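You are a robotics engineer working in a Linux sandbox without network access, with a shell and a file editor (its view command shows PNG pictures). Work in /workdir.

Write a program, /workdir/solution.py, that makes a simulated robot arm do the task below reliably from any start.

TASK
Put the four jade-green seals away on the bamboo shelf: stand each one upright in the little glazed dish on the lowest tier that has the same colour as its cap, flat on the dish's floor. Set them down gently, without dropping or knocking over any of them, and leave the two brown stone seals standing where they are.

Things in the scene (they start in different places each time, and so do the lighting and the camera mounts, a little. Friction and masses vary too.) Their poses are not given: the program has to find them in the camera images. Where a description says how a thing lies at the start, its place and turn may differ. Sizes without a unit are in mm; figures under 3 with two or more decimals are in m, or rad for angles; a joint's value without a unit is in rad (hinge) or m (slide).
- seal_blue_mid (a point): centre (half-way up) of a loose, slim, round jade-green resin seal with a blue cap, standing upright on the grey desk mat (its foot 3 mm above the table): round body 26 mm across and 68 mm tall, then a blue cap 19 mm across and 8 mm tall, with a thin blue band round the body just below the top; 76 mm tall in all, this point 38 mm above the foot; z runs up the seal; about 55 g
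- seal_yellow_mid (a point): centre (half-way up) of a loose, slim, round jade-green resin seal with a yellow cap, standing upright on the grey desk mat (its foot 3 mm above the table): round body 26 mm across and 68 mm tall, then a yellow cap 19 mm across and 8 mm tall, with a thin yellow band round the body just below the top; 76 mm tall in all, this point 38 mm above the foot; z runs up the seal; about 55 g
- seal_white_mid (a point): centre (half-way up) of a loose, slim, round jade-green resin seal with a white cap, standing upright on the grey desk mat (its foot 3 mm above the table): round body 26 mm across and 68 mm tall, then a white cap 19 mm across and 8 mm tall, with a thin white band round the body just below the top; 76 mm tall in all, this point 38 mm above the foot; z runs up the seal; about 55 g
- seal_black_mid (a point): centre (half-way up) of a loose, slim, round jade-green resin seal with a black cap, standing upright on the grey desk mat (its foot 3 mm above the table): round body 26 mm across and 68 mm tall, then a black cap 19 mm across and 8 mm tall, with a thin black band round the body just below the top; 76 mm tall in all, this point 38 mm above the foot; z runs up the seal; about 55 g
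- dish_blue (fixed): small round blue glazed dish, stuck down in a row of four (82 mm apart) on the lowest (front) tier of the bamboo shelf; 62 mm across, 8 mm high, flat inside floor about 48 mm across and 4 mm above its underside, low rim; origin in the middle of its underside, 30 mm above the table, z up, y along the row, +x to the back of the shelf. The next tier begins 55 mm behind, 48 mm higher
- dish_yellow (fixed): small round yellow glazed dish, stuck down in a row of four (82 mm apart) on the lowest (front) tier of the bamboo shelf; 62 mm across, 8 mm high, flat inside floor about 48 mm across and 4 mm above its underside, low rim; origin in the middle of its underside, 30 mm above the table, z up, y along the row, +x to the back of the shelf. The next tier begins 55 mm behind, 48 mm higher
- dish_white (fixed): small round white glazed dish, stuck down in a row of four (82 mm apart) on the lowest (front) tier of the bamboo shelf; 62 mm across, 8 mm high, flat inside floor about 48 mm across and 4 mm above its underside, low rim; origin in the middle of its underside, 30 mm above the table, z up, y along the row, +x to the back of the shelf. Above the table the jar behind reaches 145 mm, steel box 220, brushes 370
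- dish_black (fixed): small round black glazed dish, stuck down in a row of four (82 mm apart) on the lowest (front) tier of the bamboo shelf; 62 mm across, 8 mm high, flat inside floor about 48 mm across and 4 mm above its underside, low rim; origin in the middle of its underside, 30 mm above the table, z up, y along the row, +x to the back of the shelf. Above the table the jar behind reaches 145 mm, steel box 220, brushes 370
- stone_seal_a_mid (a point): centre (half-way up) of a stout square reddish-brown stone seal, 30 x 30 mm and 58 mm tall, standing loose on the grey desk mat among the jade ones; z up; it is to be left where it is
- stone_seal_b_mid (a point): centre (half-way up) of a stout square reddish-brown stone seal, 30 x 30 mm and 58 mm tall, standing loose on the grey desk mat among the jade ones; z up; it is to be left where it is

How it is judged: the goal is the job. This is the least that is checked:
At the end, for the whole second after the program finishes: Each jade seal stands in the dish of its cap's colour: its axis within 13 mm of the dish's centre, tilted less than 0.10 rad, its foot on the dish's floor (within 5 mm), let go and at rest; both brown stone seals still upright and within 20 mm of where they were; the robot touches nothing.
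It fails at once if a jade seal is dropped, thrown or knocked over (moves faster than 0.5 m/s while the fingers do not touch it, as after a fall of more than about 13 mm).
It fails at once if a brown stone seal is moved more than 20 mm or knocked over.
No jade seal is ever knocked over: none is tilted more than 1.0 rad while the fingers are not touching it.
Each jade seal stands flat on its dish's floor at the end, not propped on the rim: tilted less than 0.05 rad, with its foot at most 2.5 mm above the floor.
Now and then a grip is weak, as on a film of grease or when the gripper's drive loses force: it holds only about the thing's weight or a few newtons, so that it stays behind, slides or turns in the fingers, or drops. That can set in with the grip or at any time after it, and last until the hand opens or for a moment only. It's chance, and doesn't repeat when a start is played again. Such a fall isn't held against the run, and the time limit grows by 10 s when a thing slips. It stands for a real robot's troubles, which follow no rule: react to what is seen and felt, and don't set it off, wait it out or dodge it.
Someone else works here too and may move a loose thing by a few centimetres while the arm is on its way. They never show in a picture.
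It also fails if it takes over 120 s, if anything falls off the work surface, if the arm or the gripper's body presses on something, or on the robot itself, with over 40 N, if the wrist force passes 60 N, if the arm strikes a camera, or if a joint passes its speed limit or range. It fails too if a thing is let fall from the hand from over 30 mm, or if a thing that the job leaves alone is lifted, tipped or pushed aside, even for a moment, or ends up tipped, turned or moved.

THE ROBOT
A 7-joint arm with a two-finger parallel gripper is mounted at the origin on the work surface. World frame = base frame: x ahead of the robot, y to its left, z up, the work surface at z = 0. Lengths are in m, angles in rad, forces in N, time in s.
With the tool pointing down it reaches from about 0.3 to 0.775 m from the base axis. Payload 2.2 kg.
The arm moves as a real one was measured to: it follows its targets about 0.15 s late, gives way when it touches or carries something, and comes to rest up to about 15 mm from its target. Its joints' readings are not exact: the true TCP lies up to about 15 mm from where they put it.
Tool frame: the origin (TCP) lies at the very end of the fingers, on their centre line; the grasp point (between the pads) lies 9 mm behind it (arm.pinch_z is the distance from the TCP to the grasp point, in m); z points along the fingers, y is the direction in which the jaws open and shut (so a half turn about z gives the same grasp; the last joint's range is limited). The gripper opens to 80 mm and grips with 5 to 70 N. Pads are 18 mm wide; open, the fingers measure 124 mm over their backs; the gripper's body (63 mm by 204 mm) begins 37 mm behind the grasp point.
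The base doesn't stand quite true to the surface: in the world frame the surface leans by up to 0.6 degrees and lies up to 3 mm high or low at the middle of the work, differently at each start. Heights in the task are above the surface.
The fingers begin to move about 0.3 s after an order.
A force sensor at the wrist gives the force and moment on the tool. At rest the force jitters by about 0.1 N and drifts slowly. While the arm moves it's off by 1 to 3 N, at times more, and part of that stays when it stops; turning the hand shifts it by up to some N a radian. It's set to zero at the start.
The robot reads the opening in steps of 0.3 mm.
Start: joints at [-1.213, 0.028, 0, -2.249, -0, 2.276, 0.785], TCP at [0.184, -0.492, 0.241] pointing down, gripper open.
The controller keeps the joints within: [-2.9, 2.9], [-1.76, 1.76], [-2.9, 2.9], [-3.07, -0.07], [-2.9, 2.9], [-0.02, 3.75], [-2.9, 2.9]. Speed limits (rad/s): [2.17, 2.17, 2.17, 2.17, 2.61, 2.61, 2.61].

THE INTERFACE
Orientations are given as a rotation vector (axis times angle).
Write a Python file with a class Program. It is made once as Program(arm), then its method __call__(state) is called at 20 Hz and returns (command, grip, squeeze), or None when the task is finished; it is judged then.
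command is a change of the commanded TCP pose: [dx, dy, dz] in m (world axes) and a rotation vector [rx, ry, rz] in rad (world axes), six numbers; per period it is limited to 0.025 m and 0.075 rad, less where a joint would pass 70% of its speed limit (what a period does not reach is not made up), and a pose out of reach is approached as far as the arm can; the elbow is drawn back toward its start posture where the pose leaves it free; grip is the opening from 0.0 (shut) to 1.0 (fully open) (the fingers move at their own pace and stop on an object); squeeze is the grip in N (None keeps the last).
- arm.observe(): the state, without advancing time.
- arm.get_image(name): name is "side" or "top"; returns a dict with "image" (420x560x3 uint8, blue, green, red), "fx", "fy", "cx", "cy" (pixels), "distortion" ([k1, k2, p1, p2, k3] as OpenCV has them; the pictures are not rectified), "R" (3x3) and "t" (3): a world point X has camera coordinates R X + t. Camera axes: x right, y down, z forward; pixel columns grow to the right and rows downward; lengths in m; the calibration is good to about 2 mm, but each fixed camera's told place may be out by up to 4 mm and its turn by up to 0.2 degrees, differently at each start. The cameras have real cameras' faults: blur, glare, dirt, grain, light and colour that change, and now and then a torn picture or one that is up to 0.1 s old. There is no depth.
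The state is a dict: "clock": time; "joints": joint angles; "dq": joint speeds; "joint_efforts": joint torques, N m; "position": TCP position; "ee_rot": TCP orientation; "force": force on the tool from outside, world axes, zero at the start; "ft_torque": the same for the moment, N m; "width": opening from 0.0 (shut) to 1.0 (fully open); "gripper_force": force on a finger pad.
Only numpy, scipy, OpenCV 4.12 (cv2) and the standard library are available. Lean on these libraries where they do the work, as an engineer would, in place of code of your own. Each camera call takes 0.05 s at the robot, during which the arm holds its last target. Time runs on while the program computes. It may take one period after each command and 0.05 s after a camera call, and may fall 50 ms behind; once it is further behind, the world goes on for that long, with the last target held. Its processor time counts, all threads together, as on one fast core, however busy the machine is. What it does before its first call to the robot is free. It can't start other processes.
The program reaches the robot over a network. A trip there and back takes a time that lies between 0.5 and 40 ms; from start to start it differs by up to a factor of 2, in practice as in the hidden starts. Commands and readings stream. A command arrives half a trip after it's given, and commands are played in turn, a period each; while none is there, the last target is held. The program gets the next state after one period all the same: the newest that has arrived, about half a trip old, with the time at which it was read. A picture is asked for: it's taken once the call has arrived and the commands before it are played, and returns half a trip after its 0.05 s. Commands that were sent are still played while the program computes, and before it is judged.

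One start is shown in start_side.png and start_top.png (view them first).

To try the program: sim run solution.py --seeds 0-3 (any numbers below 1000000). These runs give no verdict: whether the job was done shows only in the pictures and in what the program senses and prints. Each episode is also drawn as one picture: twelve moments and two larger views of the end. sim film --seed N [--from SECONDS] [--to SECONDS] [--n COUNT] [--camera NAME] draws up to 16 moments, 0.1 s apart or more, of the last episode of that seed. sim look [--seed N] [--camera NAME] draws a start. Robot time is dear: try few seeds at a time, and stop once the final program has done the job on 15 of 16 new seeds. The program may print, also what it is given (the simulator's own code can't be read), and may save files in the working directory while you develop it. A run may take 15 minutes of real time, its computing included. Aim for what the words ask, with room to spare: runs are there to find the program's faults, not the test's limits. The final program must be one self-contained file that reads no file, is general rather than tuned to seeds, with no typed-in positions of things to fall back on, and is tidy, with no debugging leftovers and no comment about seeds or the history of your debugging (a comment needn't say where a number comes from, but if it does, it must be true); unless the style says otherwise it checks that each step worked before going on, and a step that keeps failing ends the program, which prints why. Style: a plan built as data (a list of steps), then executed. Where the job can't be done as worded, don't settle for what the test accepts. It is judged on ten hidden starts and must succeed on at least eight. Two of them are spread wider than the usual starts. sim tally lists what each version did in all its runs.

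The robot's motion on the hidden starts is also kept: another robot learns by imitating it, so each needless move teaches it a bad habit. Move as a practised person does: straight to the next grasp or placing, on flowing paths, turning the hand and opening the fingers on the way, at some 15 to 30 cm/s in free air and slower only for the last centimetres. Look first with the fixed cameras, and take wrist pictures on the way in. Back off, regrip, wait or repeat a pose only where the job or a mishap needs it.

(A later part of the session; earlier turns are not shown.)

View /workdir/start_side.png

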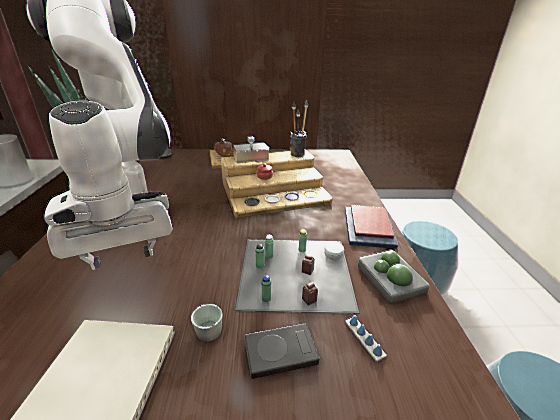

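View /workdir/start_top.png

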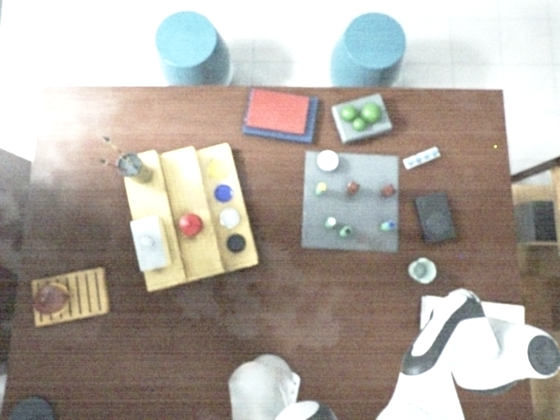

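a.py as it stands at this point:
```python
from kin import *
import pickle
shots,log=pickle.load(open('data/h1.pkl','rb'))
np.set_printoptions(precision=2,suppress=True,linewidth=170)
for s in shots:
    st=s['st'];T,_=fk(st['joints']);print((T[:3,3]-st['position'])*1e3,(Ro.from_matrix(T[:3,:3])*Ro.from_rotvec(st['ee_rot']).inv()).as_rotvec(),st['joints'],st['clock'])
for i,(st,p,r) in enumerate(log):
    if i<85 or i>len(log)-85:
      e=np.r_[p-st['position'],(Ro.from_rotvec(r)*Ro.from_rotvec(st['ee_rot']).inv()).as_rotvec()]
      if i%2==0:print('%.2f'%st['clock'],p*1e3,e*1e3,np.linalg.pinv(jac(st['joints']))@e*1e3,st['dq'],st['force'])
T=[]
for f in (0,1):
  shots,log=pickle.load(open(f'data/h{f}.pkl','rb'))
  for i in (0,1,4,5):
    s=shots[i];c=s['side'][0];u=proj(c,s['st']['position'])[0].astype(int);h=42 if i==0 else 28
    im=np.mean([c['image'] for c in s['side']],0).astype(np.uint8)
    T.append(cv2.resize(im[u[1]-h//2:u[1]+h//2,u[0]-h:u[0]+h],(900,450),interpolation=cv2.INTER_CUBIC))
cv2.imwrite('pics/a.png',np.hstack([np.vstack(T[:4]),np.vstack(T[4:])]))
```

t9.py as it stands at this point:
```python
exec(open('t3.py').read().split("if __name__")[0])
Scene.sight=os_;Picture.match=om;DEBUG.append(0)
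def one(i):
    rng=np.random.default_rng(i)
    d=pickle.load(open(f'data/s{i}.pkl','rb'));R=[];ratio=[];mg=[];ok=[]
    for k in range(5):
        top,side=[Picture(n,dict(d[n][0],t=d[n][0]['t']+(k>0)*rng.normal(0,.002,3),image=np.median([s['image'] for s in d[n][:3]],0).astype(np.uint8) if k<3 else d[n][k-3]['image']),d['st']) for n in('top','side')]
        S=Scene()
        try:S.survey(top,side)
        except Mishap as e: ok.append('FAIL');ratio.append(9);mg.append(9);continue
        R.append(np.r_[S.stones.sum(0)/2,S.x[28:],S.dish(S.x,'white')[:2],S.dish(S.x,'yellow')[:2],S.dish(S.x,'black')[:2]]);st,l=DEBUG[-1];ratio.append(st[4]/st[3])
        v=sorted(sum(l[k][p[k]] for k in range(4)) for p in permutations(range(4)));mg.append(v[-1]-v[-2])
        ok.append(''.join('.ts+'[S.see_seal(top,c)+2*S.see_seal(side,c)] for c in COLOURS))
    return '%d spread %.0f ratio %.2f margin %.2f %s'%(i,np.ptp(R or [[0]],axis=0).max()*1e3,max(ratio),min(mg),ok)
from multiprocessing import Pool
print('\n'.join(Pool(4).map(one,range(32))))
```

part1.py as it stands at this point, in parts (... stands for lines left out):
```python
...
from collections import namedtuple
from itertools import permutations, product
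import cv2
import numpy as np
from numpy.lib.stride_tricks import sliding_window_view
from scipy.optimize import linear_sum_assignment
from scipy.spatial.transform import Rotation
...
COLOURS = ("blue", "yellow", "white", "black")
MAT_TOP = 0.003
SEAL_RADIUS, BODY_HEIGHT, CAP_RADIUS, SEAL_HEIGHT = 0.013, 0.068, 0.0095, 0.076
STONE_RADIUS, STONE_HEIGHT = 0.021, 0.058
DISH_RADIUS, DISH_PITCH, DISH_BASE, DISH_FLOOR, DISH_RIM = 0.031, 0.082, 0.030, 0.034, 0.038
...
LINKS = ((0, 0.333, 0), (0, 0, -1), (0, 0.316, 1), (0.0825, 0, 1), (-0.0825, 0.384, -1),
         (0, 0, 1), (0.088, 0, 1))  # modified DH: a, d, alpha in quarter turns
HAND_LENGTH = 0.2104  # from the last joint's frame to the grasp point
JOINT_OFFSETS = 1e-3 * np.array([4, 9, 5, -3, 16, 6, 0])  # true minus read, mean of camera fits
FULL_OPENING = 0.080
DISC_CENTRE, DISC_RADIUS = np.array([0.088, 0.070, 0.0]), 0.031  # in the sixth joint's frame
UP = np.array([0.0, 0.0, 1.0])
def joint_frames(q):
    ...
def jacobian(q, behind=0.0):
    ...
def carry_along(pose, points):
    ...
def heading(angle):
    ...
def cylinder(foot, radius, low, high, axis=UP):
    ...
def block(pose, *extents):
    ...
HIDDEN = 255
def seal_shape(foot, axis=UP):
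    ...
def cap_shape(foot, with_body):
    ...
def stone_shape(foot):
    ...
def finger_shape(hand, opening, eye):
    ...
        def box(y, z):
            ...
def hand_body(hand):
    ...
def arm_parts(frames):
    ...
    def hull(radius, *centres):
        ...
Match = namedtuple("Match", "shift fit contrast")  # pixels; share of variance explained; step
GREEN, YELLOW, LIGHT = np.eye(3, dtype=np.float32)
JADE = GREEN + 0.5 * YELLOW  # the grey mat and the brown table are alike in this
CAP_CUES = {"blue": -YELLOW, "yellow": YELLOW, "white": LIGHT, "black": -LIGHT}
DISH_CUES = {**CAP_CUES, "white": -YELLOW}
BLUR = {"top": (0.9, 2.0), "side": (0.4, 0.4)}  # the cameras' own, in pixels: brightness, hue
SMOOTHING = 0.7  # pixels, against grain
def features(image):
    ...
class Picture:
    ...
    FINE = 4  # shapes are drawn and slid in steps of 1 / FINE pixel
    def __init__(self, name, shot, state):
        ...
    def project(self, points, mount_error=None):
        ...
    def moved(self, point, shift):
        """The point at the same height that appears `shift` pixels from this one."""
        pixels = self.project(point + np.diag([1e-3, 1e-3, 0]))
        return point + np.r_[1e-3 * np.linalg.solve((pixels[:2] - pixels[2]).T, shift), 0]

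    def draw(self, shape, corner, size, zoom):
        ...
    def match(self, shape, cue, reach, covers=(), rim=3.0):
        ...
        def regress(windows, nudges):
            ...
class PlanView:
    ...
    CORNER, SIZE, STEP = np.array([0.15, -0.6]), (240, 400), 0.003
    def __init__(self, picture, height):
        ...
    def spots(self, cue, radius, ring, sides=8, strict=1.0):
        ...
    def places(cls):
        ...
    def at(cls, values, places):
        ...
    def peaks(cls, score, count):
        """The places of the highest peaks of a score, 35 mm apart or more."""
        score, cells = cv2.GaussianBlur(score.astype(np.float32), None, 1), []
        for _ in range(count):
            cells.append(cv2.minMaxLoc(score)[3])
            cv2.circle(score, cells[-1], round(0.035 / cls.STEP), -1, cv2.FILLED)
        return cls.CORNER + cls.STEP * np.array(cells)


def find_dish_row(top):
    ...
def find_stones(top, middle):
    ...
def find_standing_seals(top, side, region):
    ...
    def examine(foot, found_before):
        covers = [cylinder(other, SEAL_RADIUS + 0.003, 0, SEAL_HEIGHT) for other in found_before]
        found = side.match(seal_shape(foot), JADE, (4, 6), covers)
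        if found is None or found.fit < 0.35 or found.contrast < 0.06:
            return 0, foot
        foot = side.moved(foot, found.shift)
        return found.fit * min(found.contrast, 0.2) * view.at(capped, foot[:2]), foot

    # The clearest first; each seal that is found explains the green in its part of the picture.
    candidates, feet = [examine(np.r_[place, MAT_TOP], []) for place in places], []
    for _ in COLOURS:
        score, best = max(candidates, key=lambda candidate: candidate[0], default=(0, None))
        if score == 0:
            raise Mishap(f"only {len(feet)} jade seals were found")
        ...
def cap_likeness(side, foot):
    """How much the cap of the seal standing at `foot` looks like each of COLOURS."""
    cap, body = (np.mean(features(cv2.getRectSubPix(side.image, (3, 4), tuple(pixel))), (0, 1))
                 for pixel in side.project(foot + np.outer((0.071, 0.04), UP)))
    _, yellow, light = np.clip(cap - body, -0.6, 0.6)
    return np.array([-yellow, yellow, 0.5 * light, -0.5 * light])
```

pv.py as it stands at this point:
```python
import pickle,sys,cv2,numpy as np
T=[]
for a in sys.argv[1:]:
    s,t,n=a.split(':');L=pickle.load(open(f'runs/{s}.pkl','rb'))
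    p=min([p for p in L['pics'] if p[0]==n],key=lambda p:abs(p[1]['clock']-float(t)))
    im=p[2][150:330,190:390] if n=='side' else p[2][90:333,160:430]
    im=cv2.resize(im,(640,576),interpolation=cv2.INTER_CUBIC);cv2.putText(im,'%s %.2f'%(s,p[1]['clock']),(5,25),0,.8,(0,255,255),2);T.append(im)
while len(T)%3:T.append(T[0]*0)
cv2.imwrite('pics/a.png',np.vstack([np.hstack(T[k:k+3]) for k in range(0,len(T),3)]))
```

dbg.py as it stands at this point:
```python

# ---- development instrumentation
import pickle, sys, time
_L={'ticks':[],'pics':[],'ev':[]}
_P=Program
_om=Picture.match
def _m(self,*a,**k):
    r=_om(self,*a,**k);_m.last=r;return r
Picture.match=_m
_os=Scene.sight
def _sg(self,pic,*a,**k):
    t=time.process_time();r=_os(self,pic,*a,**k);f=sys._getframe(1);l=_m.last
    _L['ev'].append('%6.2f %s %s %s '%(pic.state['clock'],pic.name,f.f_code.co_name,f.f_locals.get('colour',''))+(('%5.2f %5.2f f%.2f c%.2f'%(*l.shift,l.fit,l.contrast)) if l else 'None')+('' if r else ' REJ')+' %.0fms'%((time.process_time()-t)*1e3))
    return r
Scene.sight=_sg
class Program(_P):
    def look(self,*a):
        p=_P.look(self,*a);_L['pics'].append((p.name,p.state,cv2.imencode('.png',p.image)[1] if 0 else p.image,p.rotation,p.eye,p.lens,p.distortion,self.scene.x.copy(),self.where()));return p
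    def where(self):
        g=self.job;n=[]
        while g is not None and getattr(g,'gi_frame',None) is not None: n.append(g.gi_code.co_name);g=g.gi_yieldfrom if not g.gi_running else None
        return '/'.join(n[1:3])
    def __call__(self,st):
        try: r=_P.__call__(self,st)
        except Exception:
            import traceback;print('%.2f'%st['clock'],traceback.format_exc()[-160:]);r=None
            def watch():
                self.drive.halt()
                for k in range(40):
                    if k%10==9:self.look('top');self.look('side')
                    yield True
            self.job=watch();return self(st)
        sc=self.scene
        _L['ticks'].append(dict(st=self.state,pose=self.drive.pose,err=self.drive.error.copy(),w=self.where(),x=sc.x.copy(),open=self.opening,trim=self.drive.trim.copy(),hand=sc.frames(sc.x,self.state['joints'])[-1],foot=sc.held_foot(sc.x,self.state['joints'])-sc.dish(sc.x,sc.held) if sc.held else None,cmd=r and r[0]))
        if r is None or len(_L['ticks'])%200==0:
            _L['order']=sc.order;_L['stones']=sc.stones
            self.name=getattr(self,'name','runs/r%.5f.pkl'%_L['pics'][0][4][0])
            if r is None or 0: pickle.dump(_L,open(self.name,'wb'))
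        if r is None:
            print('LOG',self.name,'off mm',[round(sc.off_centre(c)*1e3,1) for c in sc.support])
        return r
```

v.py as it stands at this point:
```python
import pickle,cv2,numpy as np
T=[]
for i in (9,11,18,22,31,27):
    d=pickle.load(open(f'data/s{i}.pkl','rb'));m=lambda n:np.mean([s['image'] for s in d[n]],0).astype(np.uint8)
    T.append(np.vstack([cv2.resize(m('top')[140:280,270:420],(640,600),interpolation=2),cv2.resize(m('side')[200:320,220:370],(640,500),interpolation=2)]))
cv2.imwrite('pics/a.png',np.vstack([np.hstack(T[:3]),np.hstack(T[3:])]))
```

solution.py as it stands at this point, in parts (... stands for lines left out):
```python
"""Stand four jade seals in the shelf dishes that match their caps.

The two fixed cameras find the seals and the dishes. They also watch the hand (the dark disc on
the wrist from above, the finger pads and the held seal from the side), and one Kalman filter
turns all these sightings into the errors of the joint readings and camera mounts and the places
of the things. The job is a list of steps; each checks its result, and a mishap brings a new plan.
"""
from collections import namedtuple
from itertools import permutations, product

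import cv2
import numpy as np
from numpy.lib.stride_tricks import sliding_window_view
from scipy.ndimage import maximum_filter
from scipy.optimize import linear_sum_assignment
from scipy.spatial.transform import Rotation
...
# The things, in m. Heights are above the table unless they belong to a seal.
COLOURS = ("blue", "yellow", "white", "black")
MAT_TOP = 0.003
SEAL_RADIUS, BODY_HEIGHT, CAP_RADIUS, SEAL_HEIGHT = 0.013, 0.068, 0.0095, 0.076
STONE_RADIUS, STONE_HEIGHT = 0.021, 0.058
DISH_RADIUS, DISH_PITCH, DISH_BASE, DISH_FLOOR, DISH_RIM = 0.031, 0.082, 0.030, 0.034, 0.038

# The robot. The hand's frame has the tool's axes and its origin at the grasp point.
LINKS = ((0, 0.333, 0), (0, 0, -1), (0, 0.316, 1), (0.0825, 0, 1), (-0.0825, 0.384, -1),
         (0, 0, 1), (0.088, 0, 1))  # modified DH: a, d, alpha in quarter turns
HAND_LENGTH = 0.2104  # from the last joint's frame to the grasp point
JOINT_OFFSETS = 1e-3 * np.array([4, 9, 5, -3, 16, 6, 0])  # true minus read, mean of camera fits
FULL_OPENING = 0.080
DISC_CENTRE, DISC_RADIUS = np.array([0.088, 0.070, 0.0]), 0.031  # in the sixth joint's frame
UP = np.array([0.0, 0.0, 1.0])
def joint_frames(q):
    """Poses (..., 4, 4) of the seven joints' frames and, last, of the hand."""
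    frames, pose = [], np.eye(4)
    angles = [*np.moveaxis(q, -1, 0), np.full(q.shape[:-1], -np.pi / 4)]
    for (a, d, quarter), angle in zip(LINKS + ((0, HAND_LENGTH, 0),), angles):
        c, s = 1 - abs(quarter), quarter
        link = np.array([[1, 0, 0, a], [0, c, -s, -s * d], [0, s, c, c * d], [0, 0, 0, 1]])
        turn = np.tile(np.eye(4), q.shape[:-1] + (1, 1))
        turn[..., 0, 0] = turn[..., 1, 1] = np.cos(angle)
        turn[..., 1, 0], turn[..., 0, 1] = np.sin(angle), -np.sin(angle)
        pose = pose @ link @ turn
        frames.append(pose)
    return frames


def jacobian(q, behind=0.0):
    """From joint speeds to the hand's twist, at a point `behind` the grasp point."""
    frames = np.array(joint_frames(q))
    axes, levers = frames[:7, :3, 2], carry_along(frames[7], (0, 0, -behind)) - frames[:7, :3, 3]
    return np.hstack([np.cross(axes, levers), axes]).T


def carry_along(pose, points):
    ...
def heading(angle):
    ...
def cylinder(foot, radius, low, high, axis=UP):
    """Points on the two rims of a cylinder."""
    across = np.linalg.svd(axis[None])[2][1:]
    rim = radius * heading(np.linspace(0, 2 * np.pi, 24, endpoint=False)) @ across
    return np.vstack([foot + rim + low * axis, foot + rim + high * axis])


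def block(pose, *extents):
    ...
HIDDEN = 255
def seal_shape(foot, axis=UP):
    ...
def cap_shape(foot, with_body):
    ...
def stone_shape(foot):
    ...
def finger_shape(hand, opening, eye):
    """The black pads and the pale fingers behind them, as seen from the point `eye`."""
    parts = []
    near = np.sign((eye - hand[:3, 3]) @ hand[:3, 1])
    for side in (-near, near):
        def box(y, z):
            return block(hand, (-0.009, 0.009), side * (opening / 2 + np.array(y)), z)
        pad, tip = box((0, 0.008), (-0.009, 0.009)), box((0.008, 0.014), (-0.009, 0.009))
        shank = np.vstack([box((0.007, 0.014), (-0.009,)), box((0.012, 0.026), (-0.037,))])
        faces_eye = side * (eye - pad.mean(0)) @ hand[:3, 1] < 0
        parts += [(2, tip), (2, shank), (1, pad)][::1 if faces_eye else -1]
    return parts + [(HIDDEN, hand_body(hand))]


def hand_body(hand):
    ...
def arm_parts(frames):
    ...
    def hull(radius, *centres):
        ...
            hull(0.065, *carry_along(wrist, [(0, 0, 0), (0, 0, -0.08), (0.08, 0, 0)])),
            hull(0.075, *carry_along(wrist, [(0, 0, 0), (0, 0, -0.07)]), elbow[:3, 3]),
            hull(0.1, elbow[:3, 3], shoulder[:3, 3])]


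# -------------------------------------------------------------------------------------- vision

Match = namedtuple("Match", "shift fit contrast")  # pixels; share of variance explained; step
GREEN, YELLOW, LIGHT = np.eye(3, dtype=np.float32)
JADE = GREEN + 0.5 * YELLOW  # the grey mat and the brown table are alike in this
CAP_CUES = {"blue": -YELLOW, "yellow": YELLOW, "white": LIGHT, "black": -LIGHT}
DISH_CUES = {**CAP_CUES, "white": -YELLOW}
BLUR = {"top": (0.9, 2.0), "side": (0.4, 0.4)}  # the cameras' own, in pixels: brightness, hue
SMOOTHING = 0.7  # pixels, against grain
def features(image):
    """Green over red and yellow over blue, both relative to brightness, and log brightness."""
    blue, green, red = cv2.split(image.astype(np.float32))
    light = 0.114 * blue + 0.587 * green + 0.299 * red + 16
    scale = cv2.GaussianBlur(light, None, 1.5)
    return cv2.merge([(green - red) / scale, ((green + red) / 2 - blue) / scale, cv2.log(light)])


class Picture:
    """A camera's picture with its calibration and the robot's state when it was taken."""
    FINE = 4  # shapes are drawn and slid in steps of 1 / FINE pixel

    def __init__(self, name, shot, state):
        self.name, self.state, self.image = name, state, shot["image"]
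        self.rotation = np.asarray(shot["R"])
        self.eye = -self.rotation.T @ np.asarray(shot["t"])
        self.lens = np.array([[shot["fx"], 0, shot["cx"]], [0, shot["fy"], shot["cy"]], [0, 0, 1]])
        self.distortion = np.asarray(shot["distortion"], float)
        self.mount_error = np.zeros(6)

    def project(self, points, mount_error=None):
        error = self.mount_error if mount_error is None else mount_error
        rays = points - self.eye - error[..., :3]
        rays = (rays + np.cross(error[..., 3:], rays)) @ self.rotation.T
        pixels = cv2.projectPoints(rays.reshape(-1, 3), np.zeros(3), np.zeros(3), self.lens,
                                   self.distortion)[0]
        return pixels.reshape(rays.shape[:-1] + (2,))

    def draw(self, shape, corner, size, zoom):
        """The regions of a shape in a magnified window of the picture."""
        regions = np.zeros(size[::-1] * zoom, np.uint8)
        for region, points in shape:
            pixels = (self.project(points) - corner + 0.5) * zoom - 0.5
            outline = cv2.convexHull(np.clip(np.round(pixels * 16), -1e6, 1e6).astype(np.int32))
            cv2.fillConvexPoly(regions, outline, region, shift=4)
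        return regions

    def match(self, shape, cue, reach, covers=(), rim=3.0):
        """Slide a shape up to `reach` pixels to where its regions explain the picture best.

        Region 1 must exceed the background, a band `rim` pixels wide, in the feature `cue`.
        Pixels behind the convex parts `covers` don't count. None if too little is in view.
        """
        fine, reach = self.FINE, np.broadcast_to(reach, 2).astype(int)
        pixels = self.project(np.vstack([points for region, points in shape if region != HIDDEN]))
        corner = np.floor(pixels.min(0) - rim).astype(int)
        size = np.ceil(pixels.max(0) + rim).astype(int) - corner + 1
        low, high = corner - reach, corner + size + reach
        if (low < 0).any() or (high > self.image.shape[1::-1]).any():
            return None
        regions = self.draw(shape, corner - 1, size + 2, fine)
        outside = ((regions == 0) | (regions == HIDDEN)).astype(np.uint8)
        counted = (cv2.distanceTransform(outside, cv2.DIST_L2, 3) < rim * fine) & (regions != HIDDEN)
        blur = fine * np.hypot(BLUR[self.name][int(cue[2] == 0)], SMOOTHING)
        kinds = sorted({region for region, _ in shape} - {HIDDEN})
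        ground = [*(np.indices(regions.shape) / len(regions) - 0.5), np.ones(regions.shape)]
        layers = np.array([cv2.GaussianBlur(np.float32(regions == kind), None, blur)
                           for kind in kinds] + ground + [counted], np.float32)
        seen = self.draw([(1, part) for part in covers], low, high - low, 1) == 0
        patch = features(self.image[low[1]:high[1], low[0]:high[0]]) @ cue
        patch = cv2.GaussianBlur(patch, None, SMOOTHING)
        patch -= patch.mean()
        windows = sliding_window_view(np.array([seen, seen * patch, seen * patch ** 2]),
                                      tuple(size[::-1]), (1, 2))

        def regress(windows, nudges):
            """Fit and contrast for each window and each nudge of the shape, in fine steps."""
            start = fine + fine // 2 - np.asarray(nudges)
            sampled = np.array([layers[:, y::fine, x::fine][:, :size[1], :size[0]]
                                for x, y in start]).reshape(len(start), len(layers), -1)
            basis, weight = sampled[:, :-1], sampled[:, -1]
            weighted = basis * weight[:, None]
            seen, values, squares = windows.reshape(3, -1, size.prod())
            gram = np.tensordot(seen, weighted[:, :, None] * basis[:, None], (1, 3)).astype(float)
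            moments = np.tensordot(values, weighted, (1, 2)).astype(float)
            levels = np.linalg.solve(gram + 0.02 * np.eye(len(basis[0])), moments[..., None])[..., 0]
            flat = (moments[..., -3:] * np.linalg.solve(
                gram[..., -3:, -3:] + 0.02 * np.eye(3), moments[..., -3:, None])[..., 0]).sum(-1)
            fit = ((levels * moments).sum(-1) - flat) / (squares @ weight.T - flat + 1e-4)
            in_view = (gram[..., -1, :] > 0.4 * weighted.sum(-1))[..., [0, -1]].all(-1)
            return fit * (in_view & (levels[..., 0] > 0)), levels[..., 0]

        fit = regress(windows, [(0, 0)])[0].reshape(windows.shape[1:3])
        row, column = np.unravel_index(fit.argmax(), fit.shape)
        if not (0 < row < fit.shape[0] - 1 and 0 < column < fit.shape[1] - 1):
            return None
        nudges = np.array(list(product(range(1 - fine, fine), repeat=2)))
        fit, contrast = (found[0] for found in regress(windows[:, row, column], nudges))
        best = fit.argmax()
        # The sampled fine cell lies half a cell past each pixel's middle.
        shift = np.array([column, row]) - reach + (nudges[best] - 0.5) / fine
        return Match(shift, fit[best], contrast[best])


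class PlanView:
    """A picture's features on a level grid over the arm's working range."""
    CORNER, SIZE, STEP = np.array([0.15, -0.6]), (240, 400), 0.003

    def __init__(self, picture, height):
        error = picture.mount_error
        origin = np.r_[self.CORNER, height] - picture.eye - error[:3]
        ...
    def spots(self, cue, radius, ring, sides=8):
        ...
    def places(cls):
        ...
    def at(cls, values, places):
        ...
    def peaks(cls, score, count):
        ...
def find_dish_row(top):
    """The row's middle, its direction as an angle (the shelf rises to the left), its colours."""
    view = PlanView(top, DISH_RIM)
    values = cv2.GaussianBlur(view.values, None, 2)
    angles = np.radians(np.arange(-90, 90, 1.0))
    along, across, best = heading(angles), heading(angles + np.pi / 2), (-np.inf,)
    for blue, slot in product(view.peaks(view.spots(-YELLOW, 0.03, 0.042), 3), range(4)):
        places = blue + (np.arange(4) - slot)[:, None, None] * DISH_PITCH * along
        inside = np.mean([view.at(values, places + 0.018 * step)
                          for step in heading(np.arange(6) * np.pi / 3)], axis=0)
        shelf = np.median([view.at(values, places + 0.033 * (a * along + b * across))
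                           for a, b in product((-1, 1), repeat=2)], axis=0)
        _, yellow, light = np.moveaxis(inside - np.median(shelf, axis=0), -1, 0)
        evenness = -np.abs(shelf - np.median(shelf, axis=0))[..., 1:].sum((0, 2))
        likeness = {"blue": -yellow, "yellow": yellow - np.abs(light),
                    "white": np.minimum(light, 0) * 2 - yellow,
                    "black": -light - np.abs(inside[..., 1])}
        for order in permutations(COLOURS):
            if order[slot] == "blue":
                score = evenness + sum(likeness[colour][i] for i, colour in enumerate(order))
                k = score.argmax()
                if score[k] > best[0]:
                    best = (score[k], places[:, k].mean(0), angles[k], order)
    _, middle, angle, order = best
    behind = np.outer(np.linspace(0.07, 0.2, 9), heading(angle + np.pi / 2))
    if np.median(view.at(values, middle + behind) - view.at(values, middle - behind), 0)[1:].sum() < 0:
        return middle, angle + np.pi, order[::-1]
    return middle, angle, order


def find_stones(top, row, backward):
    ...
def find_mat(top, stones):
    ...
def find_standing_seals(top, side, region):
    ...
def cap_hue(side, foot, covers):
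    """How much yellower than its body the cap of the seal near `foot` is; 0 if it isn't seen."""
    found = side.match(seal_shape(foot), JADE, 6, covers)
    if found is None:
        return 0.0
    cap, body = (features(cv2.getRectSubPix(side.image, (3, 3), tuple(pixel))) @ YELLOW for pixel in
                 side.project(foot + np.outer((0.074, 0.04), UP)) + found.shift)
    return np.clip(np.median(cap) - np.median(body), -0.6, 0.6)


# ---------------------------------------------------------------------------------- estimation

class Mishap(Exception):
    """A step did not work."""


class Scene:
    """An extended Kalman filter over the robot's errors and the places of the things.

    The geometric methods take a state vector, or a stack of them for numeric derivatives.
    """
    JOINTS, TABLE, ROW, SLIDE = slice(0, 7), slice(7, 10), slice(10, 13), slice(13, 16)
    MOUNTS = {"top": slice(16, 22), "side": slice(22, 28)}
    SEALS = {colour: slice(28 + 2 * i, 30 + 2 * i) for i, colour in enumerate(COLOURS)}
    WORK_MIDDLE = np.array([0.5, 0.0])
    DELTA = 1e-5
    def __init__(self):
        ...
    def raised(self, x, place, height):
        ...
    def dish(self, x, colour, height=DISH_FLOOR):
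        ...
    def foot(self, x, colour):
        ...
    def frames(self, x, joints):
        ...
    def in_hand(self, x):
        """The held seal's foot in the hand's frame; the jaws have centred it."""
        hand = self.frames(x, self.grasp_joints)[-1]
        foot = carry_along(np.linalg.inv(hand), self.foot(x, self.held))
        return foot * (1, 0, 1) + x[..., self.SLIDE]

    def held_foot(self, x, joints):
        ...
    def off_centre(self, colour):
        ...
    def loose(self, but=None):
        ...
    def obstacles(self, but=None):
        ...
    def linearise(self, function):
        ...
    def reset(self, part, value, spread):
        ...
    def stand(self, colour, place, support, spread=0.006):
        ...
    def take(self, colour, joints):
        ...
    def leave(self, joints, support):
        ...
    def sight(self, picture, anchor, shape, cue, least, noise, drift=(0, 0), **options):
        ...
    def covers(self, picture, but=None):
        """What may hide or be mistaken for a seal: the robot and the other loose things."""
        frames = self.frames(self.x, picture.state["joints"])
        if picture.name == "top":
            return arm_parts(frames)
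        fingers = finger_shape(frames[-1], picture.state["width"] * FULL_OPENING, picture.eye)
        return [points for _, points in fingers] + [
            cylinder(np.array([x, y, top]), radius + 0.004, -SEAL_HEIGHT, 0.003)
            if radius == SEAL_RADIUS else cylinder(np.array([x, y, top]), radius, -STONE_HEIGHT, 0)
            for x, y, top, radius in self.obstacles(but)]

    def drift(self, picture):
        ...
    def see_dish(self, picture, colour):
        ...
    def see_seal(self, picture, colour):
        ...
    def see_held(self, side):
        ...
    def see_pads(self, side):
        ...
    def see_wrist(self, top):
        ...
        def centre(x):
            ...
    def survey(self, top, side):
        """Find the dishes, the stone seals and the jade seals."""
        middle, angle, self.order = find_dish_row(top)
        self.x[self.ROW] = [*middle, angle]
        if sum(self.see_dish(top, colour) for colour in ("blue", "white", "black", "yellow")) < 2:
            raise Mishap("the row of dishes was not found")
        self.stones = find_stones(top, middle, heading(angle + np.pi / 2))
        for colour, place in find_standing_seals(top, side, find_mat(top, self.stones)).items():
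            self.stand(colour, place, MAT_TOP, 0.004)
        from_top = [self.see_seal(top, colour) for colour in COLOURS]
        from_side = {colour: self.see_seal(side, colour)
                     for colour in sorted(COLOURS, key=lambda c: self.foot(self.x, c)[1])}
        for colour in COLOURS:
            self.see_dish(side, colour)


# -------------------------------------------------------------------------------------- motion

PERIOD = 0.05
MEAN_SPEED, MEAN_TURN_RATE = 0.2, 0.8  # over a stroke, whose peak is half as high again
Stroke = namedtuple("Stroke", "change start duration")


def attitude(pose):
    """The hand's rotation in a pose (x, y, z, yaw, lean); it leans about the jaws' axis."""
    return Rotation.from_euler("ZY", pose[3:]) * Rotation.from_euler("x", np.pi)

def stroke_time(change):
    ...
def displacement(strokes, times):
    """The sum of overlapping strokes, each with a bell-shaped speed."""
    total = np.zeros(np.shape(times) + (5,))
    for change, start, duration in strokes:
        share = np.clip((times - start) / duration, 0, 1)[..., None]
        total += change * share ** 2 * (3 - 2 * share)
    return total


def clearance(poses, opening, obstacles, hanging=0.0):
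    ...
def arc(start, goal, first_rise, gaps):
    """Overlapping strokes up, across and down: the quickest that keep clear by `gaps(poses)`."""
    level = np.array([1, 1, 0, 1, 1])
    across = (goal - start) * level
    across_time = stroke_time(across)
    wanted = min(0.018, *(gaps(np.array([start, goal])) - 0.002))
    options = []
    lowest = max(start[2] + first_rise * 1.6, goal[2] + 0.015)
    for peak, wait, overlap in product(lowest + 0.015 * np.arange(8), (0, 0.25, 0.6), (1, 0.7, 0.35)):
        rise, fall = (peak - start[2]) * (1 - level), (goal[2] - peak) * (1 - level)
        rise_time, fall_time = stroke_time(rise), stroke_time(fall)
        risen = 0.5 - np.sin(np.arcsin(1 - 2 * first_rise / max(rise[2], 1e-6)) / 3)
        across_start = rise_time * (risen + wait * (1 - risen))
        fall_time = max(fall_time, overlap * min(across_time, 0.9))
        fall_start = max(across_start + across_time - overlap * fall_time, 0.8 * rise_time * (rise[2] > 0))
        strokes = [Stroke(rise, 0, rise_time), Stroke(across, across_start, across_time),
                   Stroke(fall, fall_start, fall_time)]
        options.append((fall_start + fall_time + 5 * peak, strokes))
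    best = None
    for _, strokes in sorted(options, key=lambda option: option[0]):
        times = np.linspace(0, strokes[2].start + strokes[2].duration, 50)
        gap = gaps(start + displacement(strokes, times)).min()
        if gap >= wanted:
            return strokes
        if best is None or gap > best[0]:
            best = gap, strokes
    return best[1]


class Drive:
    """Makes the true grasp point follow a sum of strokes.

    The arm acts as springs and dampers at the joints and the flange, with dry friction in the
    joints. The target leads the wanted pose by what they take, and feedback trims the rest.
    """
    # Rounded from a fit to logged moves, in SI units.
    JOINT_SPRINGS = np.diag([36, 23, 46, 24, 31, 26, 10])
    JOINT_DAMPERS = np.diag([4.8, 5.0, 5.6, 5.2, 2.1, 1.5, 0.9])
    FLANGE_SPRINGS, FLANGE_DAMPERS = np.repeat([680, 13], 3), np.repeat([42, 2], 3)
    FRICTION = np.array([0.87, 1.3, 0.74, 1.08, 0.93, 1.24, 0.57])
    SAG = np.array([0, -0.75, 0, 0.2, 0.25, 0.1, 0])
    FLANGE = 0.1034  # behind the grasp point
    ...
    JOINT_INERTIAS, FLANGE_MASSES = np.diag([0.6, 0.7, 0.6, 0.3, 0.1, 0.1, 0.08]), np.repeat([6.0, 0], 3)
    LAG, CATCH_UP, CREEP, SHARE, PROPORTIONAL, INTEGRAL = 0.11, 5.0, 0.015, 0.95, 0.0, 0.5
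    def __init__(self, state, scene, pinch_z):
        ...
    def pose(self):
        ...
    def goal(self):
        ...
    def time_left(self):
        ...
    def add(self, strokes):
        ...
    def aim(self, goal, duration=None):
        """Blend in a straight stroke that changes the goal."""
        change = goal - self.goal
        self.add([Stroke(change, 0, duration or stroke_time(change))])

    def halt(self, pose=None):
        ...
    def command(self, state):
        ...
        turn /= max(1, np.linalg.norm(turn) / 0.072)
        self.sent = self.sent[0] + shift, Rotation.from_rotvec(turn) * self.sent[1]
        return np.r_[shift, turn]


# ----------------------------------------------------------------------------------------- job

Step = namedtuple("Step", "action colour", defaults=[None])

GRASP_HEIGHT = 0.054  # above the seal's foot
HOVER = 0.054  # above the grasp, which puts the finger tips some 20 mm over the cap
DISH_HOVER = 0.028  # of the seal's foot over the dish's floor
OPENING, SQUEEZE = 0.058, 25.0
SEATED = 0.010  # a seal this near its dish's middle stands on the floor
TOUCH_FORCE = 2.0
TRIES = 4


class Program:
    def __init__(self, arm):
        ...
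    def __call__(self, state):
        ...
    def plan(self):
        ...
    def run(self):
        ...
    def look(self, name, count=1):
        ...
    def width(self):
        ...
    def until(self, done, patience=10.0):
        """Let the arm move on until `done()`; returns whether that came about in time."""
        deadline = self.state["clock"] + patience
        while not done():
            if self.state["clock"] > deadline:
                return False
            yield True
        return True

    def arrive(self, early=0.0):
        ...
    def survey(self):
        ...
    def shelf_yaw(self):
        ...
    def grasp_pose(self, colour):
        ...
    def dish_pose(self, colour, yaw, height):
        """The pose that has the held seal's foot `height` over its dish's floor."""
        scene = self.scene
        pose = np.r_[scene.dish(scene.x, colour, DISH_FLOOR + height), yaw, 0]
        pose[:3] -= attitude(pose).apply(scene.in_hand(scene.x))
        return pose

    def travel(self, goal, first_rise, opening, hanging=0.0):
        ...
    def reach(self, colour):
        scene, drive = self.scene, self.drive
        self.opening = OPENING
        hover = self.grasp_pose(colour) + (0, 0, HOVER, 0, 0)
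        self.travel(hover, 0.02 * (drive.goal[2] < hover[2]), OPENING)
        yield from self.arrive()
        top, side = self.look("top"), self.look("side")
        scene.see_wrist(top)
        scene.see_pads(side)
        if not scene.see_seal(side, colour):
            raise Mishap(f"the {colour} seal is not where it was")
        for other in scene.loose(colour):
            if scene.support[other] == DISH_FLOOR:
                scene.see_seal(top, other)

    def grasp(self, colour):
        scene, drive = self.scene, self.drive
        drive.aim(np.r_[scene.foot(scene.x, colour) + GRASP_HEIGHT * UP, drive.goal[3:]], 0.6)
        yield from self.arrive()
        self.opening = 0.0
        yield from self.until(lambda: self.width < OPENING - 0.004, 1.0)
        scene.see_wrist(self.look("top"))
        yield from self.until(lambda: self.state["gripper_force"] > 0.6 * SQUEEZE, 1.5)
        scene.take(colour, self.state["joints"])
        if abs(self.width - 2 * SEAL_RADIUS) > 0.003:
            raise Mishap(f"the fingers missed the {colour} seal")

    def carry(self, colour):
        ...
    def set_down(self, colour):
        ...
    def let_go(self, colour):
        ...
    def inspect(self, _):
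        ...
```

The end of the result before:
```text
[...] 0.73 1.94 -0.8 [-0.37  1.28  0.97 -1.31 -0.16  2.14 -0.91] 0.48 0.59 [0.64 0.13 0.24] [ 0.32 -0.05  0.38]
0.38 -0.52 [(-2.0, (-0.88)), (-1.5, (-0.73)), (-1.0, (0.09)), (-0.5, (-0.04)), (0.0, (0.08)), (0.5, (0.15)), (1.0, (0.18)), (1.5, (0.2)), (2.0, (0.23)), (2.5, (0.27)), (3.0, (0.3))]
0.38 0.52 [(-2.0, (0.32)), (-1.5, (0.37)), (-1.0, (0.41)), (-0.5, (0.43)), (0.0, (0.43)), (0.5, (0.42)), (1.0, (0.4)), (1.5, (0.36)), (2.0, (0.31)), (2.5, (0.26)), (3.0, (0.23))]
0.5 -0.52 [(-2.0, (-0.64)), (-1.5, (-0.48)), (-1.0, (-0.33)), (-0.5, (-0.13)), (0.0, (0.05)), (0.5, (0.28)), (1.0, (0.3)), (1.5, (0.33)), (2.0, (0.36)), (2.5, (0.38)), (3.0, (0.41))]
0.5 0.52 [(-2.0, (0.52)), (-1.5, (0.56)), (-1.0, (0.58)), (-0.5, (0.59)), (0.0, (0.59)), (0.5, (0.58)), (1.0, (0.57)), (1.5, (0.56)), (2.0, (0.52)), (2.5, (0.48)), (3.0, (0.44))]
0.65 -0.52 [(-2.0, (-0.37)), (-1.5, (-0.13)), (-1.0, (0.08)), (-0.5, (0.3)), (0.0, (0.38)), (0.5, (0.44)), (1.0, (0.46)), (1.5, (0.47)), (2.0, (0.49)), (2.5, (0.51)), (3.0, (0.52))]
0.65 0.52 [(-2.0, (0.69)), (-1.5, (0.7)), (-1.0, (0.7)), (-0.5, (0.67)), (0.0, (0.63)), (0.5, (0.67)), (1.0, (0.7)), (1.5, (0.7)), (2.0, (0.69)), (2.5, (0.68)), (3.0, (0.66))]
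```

```bash
cd /workdir; cat > solution.py <<'E'
"""Stand four jade seals in the shelf dishes that match their caps.

The two fixed cameras find the seals and the dishes. They also watch the hand (the dark disc on
the wrist from above, the finger pads and the held seal from the side), and one Kalman filter
turns all these sightings into the errors of the joint readings and camera mounts and the places
of the things. The job is a list of steps. Each checks its result; after a mishap the robot finds
the seal again and makes a new list.

Lengths are in m, angles in rad and forces in N, unless they are said to be pixels.
"""
from collections import Counter, namedtuple
from itertools import permutations, product

import cv2
import numpy as np
from numpy.lib.stride_tricks import sliding_window_view
from scipy.optimize import linear_sum_assignment
from scipy.spatial.transform import Rotation

cv2.setNumThreads(1)

# The things. Heights are above the table unless they belong to a seal.
COLOURS = ("blue", "yellow", "white", "black")
MAT_TOP = 0.003
SEAL_RADIUS, BODY_HEIGHT, CAP_RADIUS, SEAL_HEIGHT = 0.013, 0.068, 0.0095, 0.076
STONE_RADIUS, STONE_HEIGHT = 0.021, 0.058
DISH_RADIUS, DISH_PITCH, DISH_FLOOR, DISH_RIM = 0.031, 0.082, 0.034, 0.038
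TIER_DEPTH, NEXT_TIER = 0.055, 0.078  # the step behind the dishes: distance and height

# The robot. The hand's frame has the tool's axes and its origin at the grasp point.
LINKS = ((0, 0.333, 0), (0, 0, -1), (0, 0.316, 1), (0.0825, 0, 1), (-0.0825, 0.384, -1),
         (0, 0, 1), (0.088, 0, 1), (0, 0.2104, 0))  # modified DH: a, d, alpha in quarter turns
JOINT_OFFSETS = 1e-3 * np.array([4, 9, 5, -3, 16, 6, 0])  # true minus read; mean of camera fits
DISC_CENTRE, DISC_RADIUS = np.array([0.088, 0.070, 0.0]), 0.031  # in the sixth joint's frame
FULL_OPENING = 0.080
REACH = (0.28, 0.79)
UP = np.array([0.0, 0.0, 1.0])


class Mishap(Exception):
    """A step did not work; `colour` names the seal that has to be found again, if any."""

    def __init__(self, message, colour=None):
        super().__init__(message)
        self.colour = colour


# ------------------------------------------------------------------------------------ geometry

def joint_frames(joints):
    """Poses (..., 4, 4) of the seven joints' frames and, last, of the hand."""
    frames, pose = [], np.eye(4)
    angles = [*np.moveaxis(joints, -1, 0), -np.pi / 4]
    for (a, d, quarters), angle in zip(LINKS, angles):
        c, s = 1 - abs(quarters), quarters
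        link = np.array([[1, 0, 0, a], [0, c, -s, -s * d], [0, s, c, c * d], [0, 0, 0, 1]])
        turn = np.tile(np.eye(4), joints.shape[:-1] + (1, 1))
        turn[..., 0, 0] = turn[..., 1, 1] = np.cos(angle)
        turn[..., 1, 0], turn[..., 0, 1] = np.sin(angle), -np.sin(angle)
        pose = pose @ link @ turn
        frames.append(pose)
    return frames


def jacobian(joints, behind=0.0):
    """From joint speeds to the hand's twist, at a point `behind` the grasp point."""
    frames = np.array(joint_frames(joints))
    axes, levers = frames[:7, :3, 2], transform(frames[7], (0, 0, -behind)) - frames[:7, :3, 3]
    return np.hstack([np.cross(axes, levers), axes]).T


def transform(frame, points):
    """Points given in a frame, in the world."""
    return (frame[..., :3, :3] @ np.asarray(points)[..., None])[..., 0] + frame[..., :3, 3]


def heading(angle):
    return np.stack([np.cos(angle), np.sin(angle)], axis=-1)


def around(count):
    """Unit vectors spread evenly round the compass."""
    return heading(np.arange(count) * 2 * np.pi / count)


def cylinder(foot, radius, low, high, axis=UP):
    """Points on the two rims of a cylinder."""
    rim = radius * around(24) @ np.linalg.svd(axis[None])[2][1:]
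    return np.vstack([foot + rim + low * axis, foot + rim + high * axis])


def block(frame, *extents):
    """Corners of a box with the given x, y and z extents in a frame."""
    return transform(frame, list(product(*extents)))


# A shape is a list of (region, points): convex parts from back to front. Region 0 is the
# background, and HIDDEN marks parts whose pixels are left out of a match.
HIDDEN = 255


def seal_shape(foot, eye, axis=UP):
    """Green body, coloured band, green shoulder and cap, as seen from the point `eye`."""
    parts = [(region, cylinder(foot, radius, low, high, axis)) for region, radius, low, high in (
        (1, SEAL_RADIUS, 0, 0.057), (2, SEAL_RADIUS, 0.057, 0.060),
        (1, SEAL_RADIUS, 0.060, BODY_HEIGHT), (3, CAP_RADIUS, BODY_HEIGHT, SEAL_HEIGHT))]
    return parts if (eye - foot) @ axis > 0 else parts[::-1]


def cap_shape(foot, with_body):
    cap = [(1, cylinder(foot, CAP_RADIUS, BODY_HEIGHT + 0.004, SEAL_HEIGHT))]
    return [(2, cylinder(foot, SEAL_RADIUS, 0, BODY_HEIGHT))] + cap if with_body else cap


def finger_shape(hand, opening, eye):
    """The black pads and the pale fingers behind them, as seen from the point `eye`."""
    def slab(side, outward, along):
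        return block(hand, (-0.009, 0.009), side * (opening / 2 + np.array(outward)), along)

    parts = []
    near = np.sign((eye - hand[:3, 3]) @ hand[:3, 1])
    for side in (-near, near):
        pad, tip = (slab(side, span, (-0.009, 0.009)) for span in ((0, 0.008), (0.008, 0.014)))
        shank = np.vstack([slab(side, (0.007, 0.014), [-0.009]),
                           slab(side, (0.012, 0.026), [-0.037])])
        pad_in_front = side * (eye - pad.mean(0)) @ hand[:3, 1] < 0
        parts += [(2, tip), (2, shank), (1, pad)][::1 if pad_in_front else -1]
    return parts + [(HIDDEN, hand_body(hand))]


def hand_body(hand):
    return np.vstack([block(hand, (-0.022, 0.022), (-0.102, 0.102), [-0.037]),
                      block(hand, (-0.032, 0.032), (-0.104, 0.104), (-0.065, -0.16))])


def arm_parts(frames):
    """Generous convex hulls round the hand, the wrist, the forearm and the upper arm."""
    shoulder, elbow, wrist, hand = (frames[i] for i in (1, 3, 5, 7))
    ball = np.vstack([np.eye(3), -np.eye(3), np.array(list(product((-1, 1), repeat=3))) / 3 ** 0.5])

    def hull(radius, *centres):
        return np.vstack([centre + radius * ball for centre in centres])

    return [hand_body(hand),
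            hull(0.055, transform(hand, (0, 0, -0.13)), transform(wrist, (0.088, 0.05, 0))),
            hull(0.065, *transform(wrist, [(0, 0, 0), (0, 0, -0.08), (0.08, 0, 0)])),
            hull(0.075, *transform(wrist, [(0, 0, 0), (0, 0, -0.07)]), elbow[:3, 3]),
            hull(0.1, elbow[:3, 3], shoulder[:3, 3])]


# -------------------------------------------------------------------------------------- vision

Match = namedtuple("Match", "shift fit contrast")  # pixels; share of variance explained; step
GREEN, YELLOW, LIGHT = np.eye(3, dtype=np.float32)  # cues: weights on the features
JADE = GREEN + 0.5 * YELLOW  # the grey mat and the brown table are alike in this
CAP_CUES = {"blue": -YELLOW, "yellow": YELLOW, "white": LIGHT, "black": -LIGHT}
DISH_CUES = {**CAP_CUES, "white": -YELLOW}
BLUR = {"top": (0.9, 2.0), "side": (0.4, 0.4)}  # the cameras' own, in pixels: brightness, hue
SMOOTHING = 0.7  # pixels, against grain


def features(image):
    """Green over red and yellow over blue, both relative to brightness, and log brightness."""
    blue, green, red = cv2.split(image.astype(np.float32))
    light = 0.114 * blue + 0.587 * green + 0.299 * red + 16
    scale = cv2.GaussianBlur(light, None, 1.5)
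    return cv2.merge([(green - red) / scale, ((green + red) / 2 - blue) / scale, cv2.log(light)])


def regress(windows, templates):
    """Fit each template to each window by least squares: arrays of fit and of contrast.

    A window has the rows seen, value and value squared. A template has a row for each region,
    three for a sloping background, and last the pixels that count.
    """
    seen, values, squares = windows
    basis, counted = templates[:, :-1], templates[:, -1]
    weighted = basis * counted[:, None]
    gram = np.tensordot(seen, weighted[:, :, None] * basis[:, None], (1, 3)).astype(float)
    gram += 0.02 * np.eye(gram.shape[-1])
    moments = np.tensordot(values, weighted, (1, 2)).astype(float)[..., None]
    levels = np.linalg.solve(gram, moments)
    ground = moments[..., -3:, :]
    by_ground = (ground * np.linalg.solve(gram[..., -3:, -3:], ground)).sum((-2, -1))
    fit = ((levels * moments).sum((-2, -1)) - by_ground) / (squares @ counted.T - by_ground + 1e-4)
    in_view = (gram[..., -1, :] > 0.3 * weighted.sum(-1))[..., [0, -1]].all(-1)
    contrast = levels[..., 0, 0]
    return fit * (in_view & (contrast > 0)), contrast


class Picture:
    """A camera's picture with its calibration and the robot's state when it was taken."""
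    FINE = 4  # shapes are drawn and slid in steps of 1 / FINE pixel
    AGE = 0.04  # s by which a picture is older than the state read after it

    def __init__(self, name, shot, state):
        self.name, self.image = name, shot["image"]
        self.joints, self.speeds = state["joints"] - self.AGE * state["dq"], state["dq"]
        self.opening = state["width"] * FULL_OPENING
        self.rotation = np.asarray(shot["R"])
        self.eye = -self.rotation.T @ np.asarray(shot["t"])
        self.lens = np.array([[shot["fx"], 0, shot["cx"]], [0, shot["fy"], shot["cy"]], [0, 0, 1]])
        self.distortion = np.asarray(shot["distortion"], float)
        self.mount_error = np.zeros(6)

    def project(self, points, mount_error=None):
        error = self.mount_error if mount_error is None else mount_error
        rays = points - self.eye - error[..., :3]
        rays = (rays + np.cross(error[..., 3:], rays)) @ self.rotation.T
        pixels = cv2.projectPoints(rays.reshape(-1, 3), np.zeros(3), np.zeros(3), self.lens,
                                   self.distortion)[0]
        return pixels.reshape(rays.shape[:-1] + (2,))

    def moved(self, point, shift):
        """The point at the same height that appears `shift` pixels from this one."""
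        target = self.project(point) + shift
        for _ in range(2):
            *nudged, pixel = self.project(point + np.diag([1e-3, 1e-3, 0]))
            point = point + np.r_[1e-3 * np.linalg.solve((nudged - pixel).T, target - pixel), 0]
        return point

    def drift(self):
        """How far the hand moves in the picture within the doubt about the picture's time."""
        hands = joint_frames(np.array([self.joints, self.joints + self.AGE * self.speeds]))[-1]
        return np.diff(self.project(hands[:, :3, 3]), axis=0)[0]

    def draw(self, shape, corner, size, zoom):
        """The regions of a shape in a magnified window of the picture."""
        regions = np.zeros(size[::-1] * zoom, np.uint8)
        for region, points in shape:
            pixels = (self.project(points) - corner + 0.5) * zoom - 0.5
            outline = cv2.convexHull(np.clip(np.round(pixels * 16), -1e6, 1e6).astype(np.int32))
            cv2.fillConvexPoly(regions, outline, region, shift=4)
        return regions

    def match(self, shape, cue, reach, covers=(), rim=3.0):
        """Slide a shape up to `reach` pixels to where its regions explain the picture best.

        Region 1 must exceed the background, a band `rim` pixels wide, in the cue. Pixels behind
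        the convex parts `covers` don't count. None if there is no such place in view.
        """
        fine, reach = self.FINE, np.broadcast_to(reach, 2).astype(int)
        pixels = self.project(np.vstack([points for region, points in shape if region != HIDDEN]))
        corner = np.floor(pixels.min(0) - rim).astype(int)
        size = np.ceil(pixels.max(0) + rim).astype(int) - corner + 1
        low, high = corner - reach, corner + size + reach
        if (low < 0).any() or (high > self.image.shape[1::-1]).any():
            return None

        regions = self.draw(shape, corner - 1, size + 2, fine)
        outside = np.uint8((regions == 0) | (regions == HIDDEN))
        near = cv2.distanceTransform(outside, cv2.DIST_L2, 3) < rim * fine
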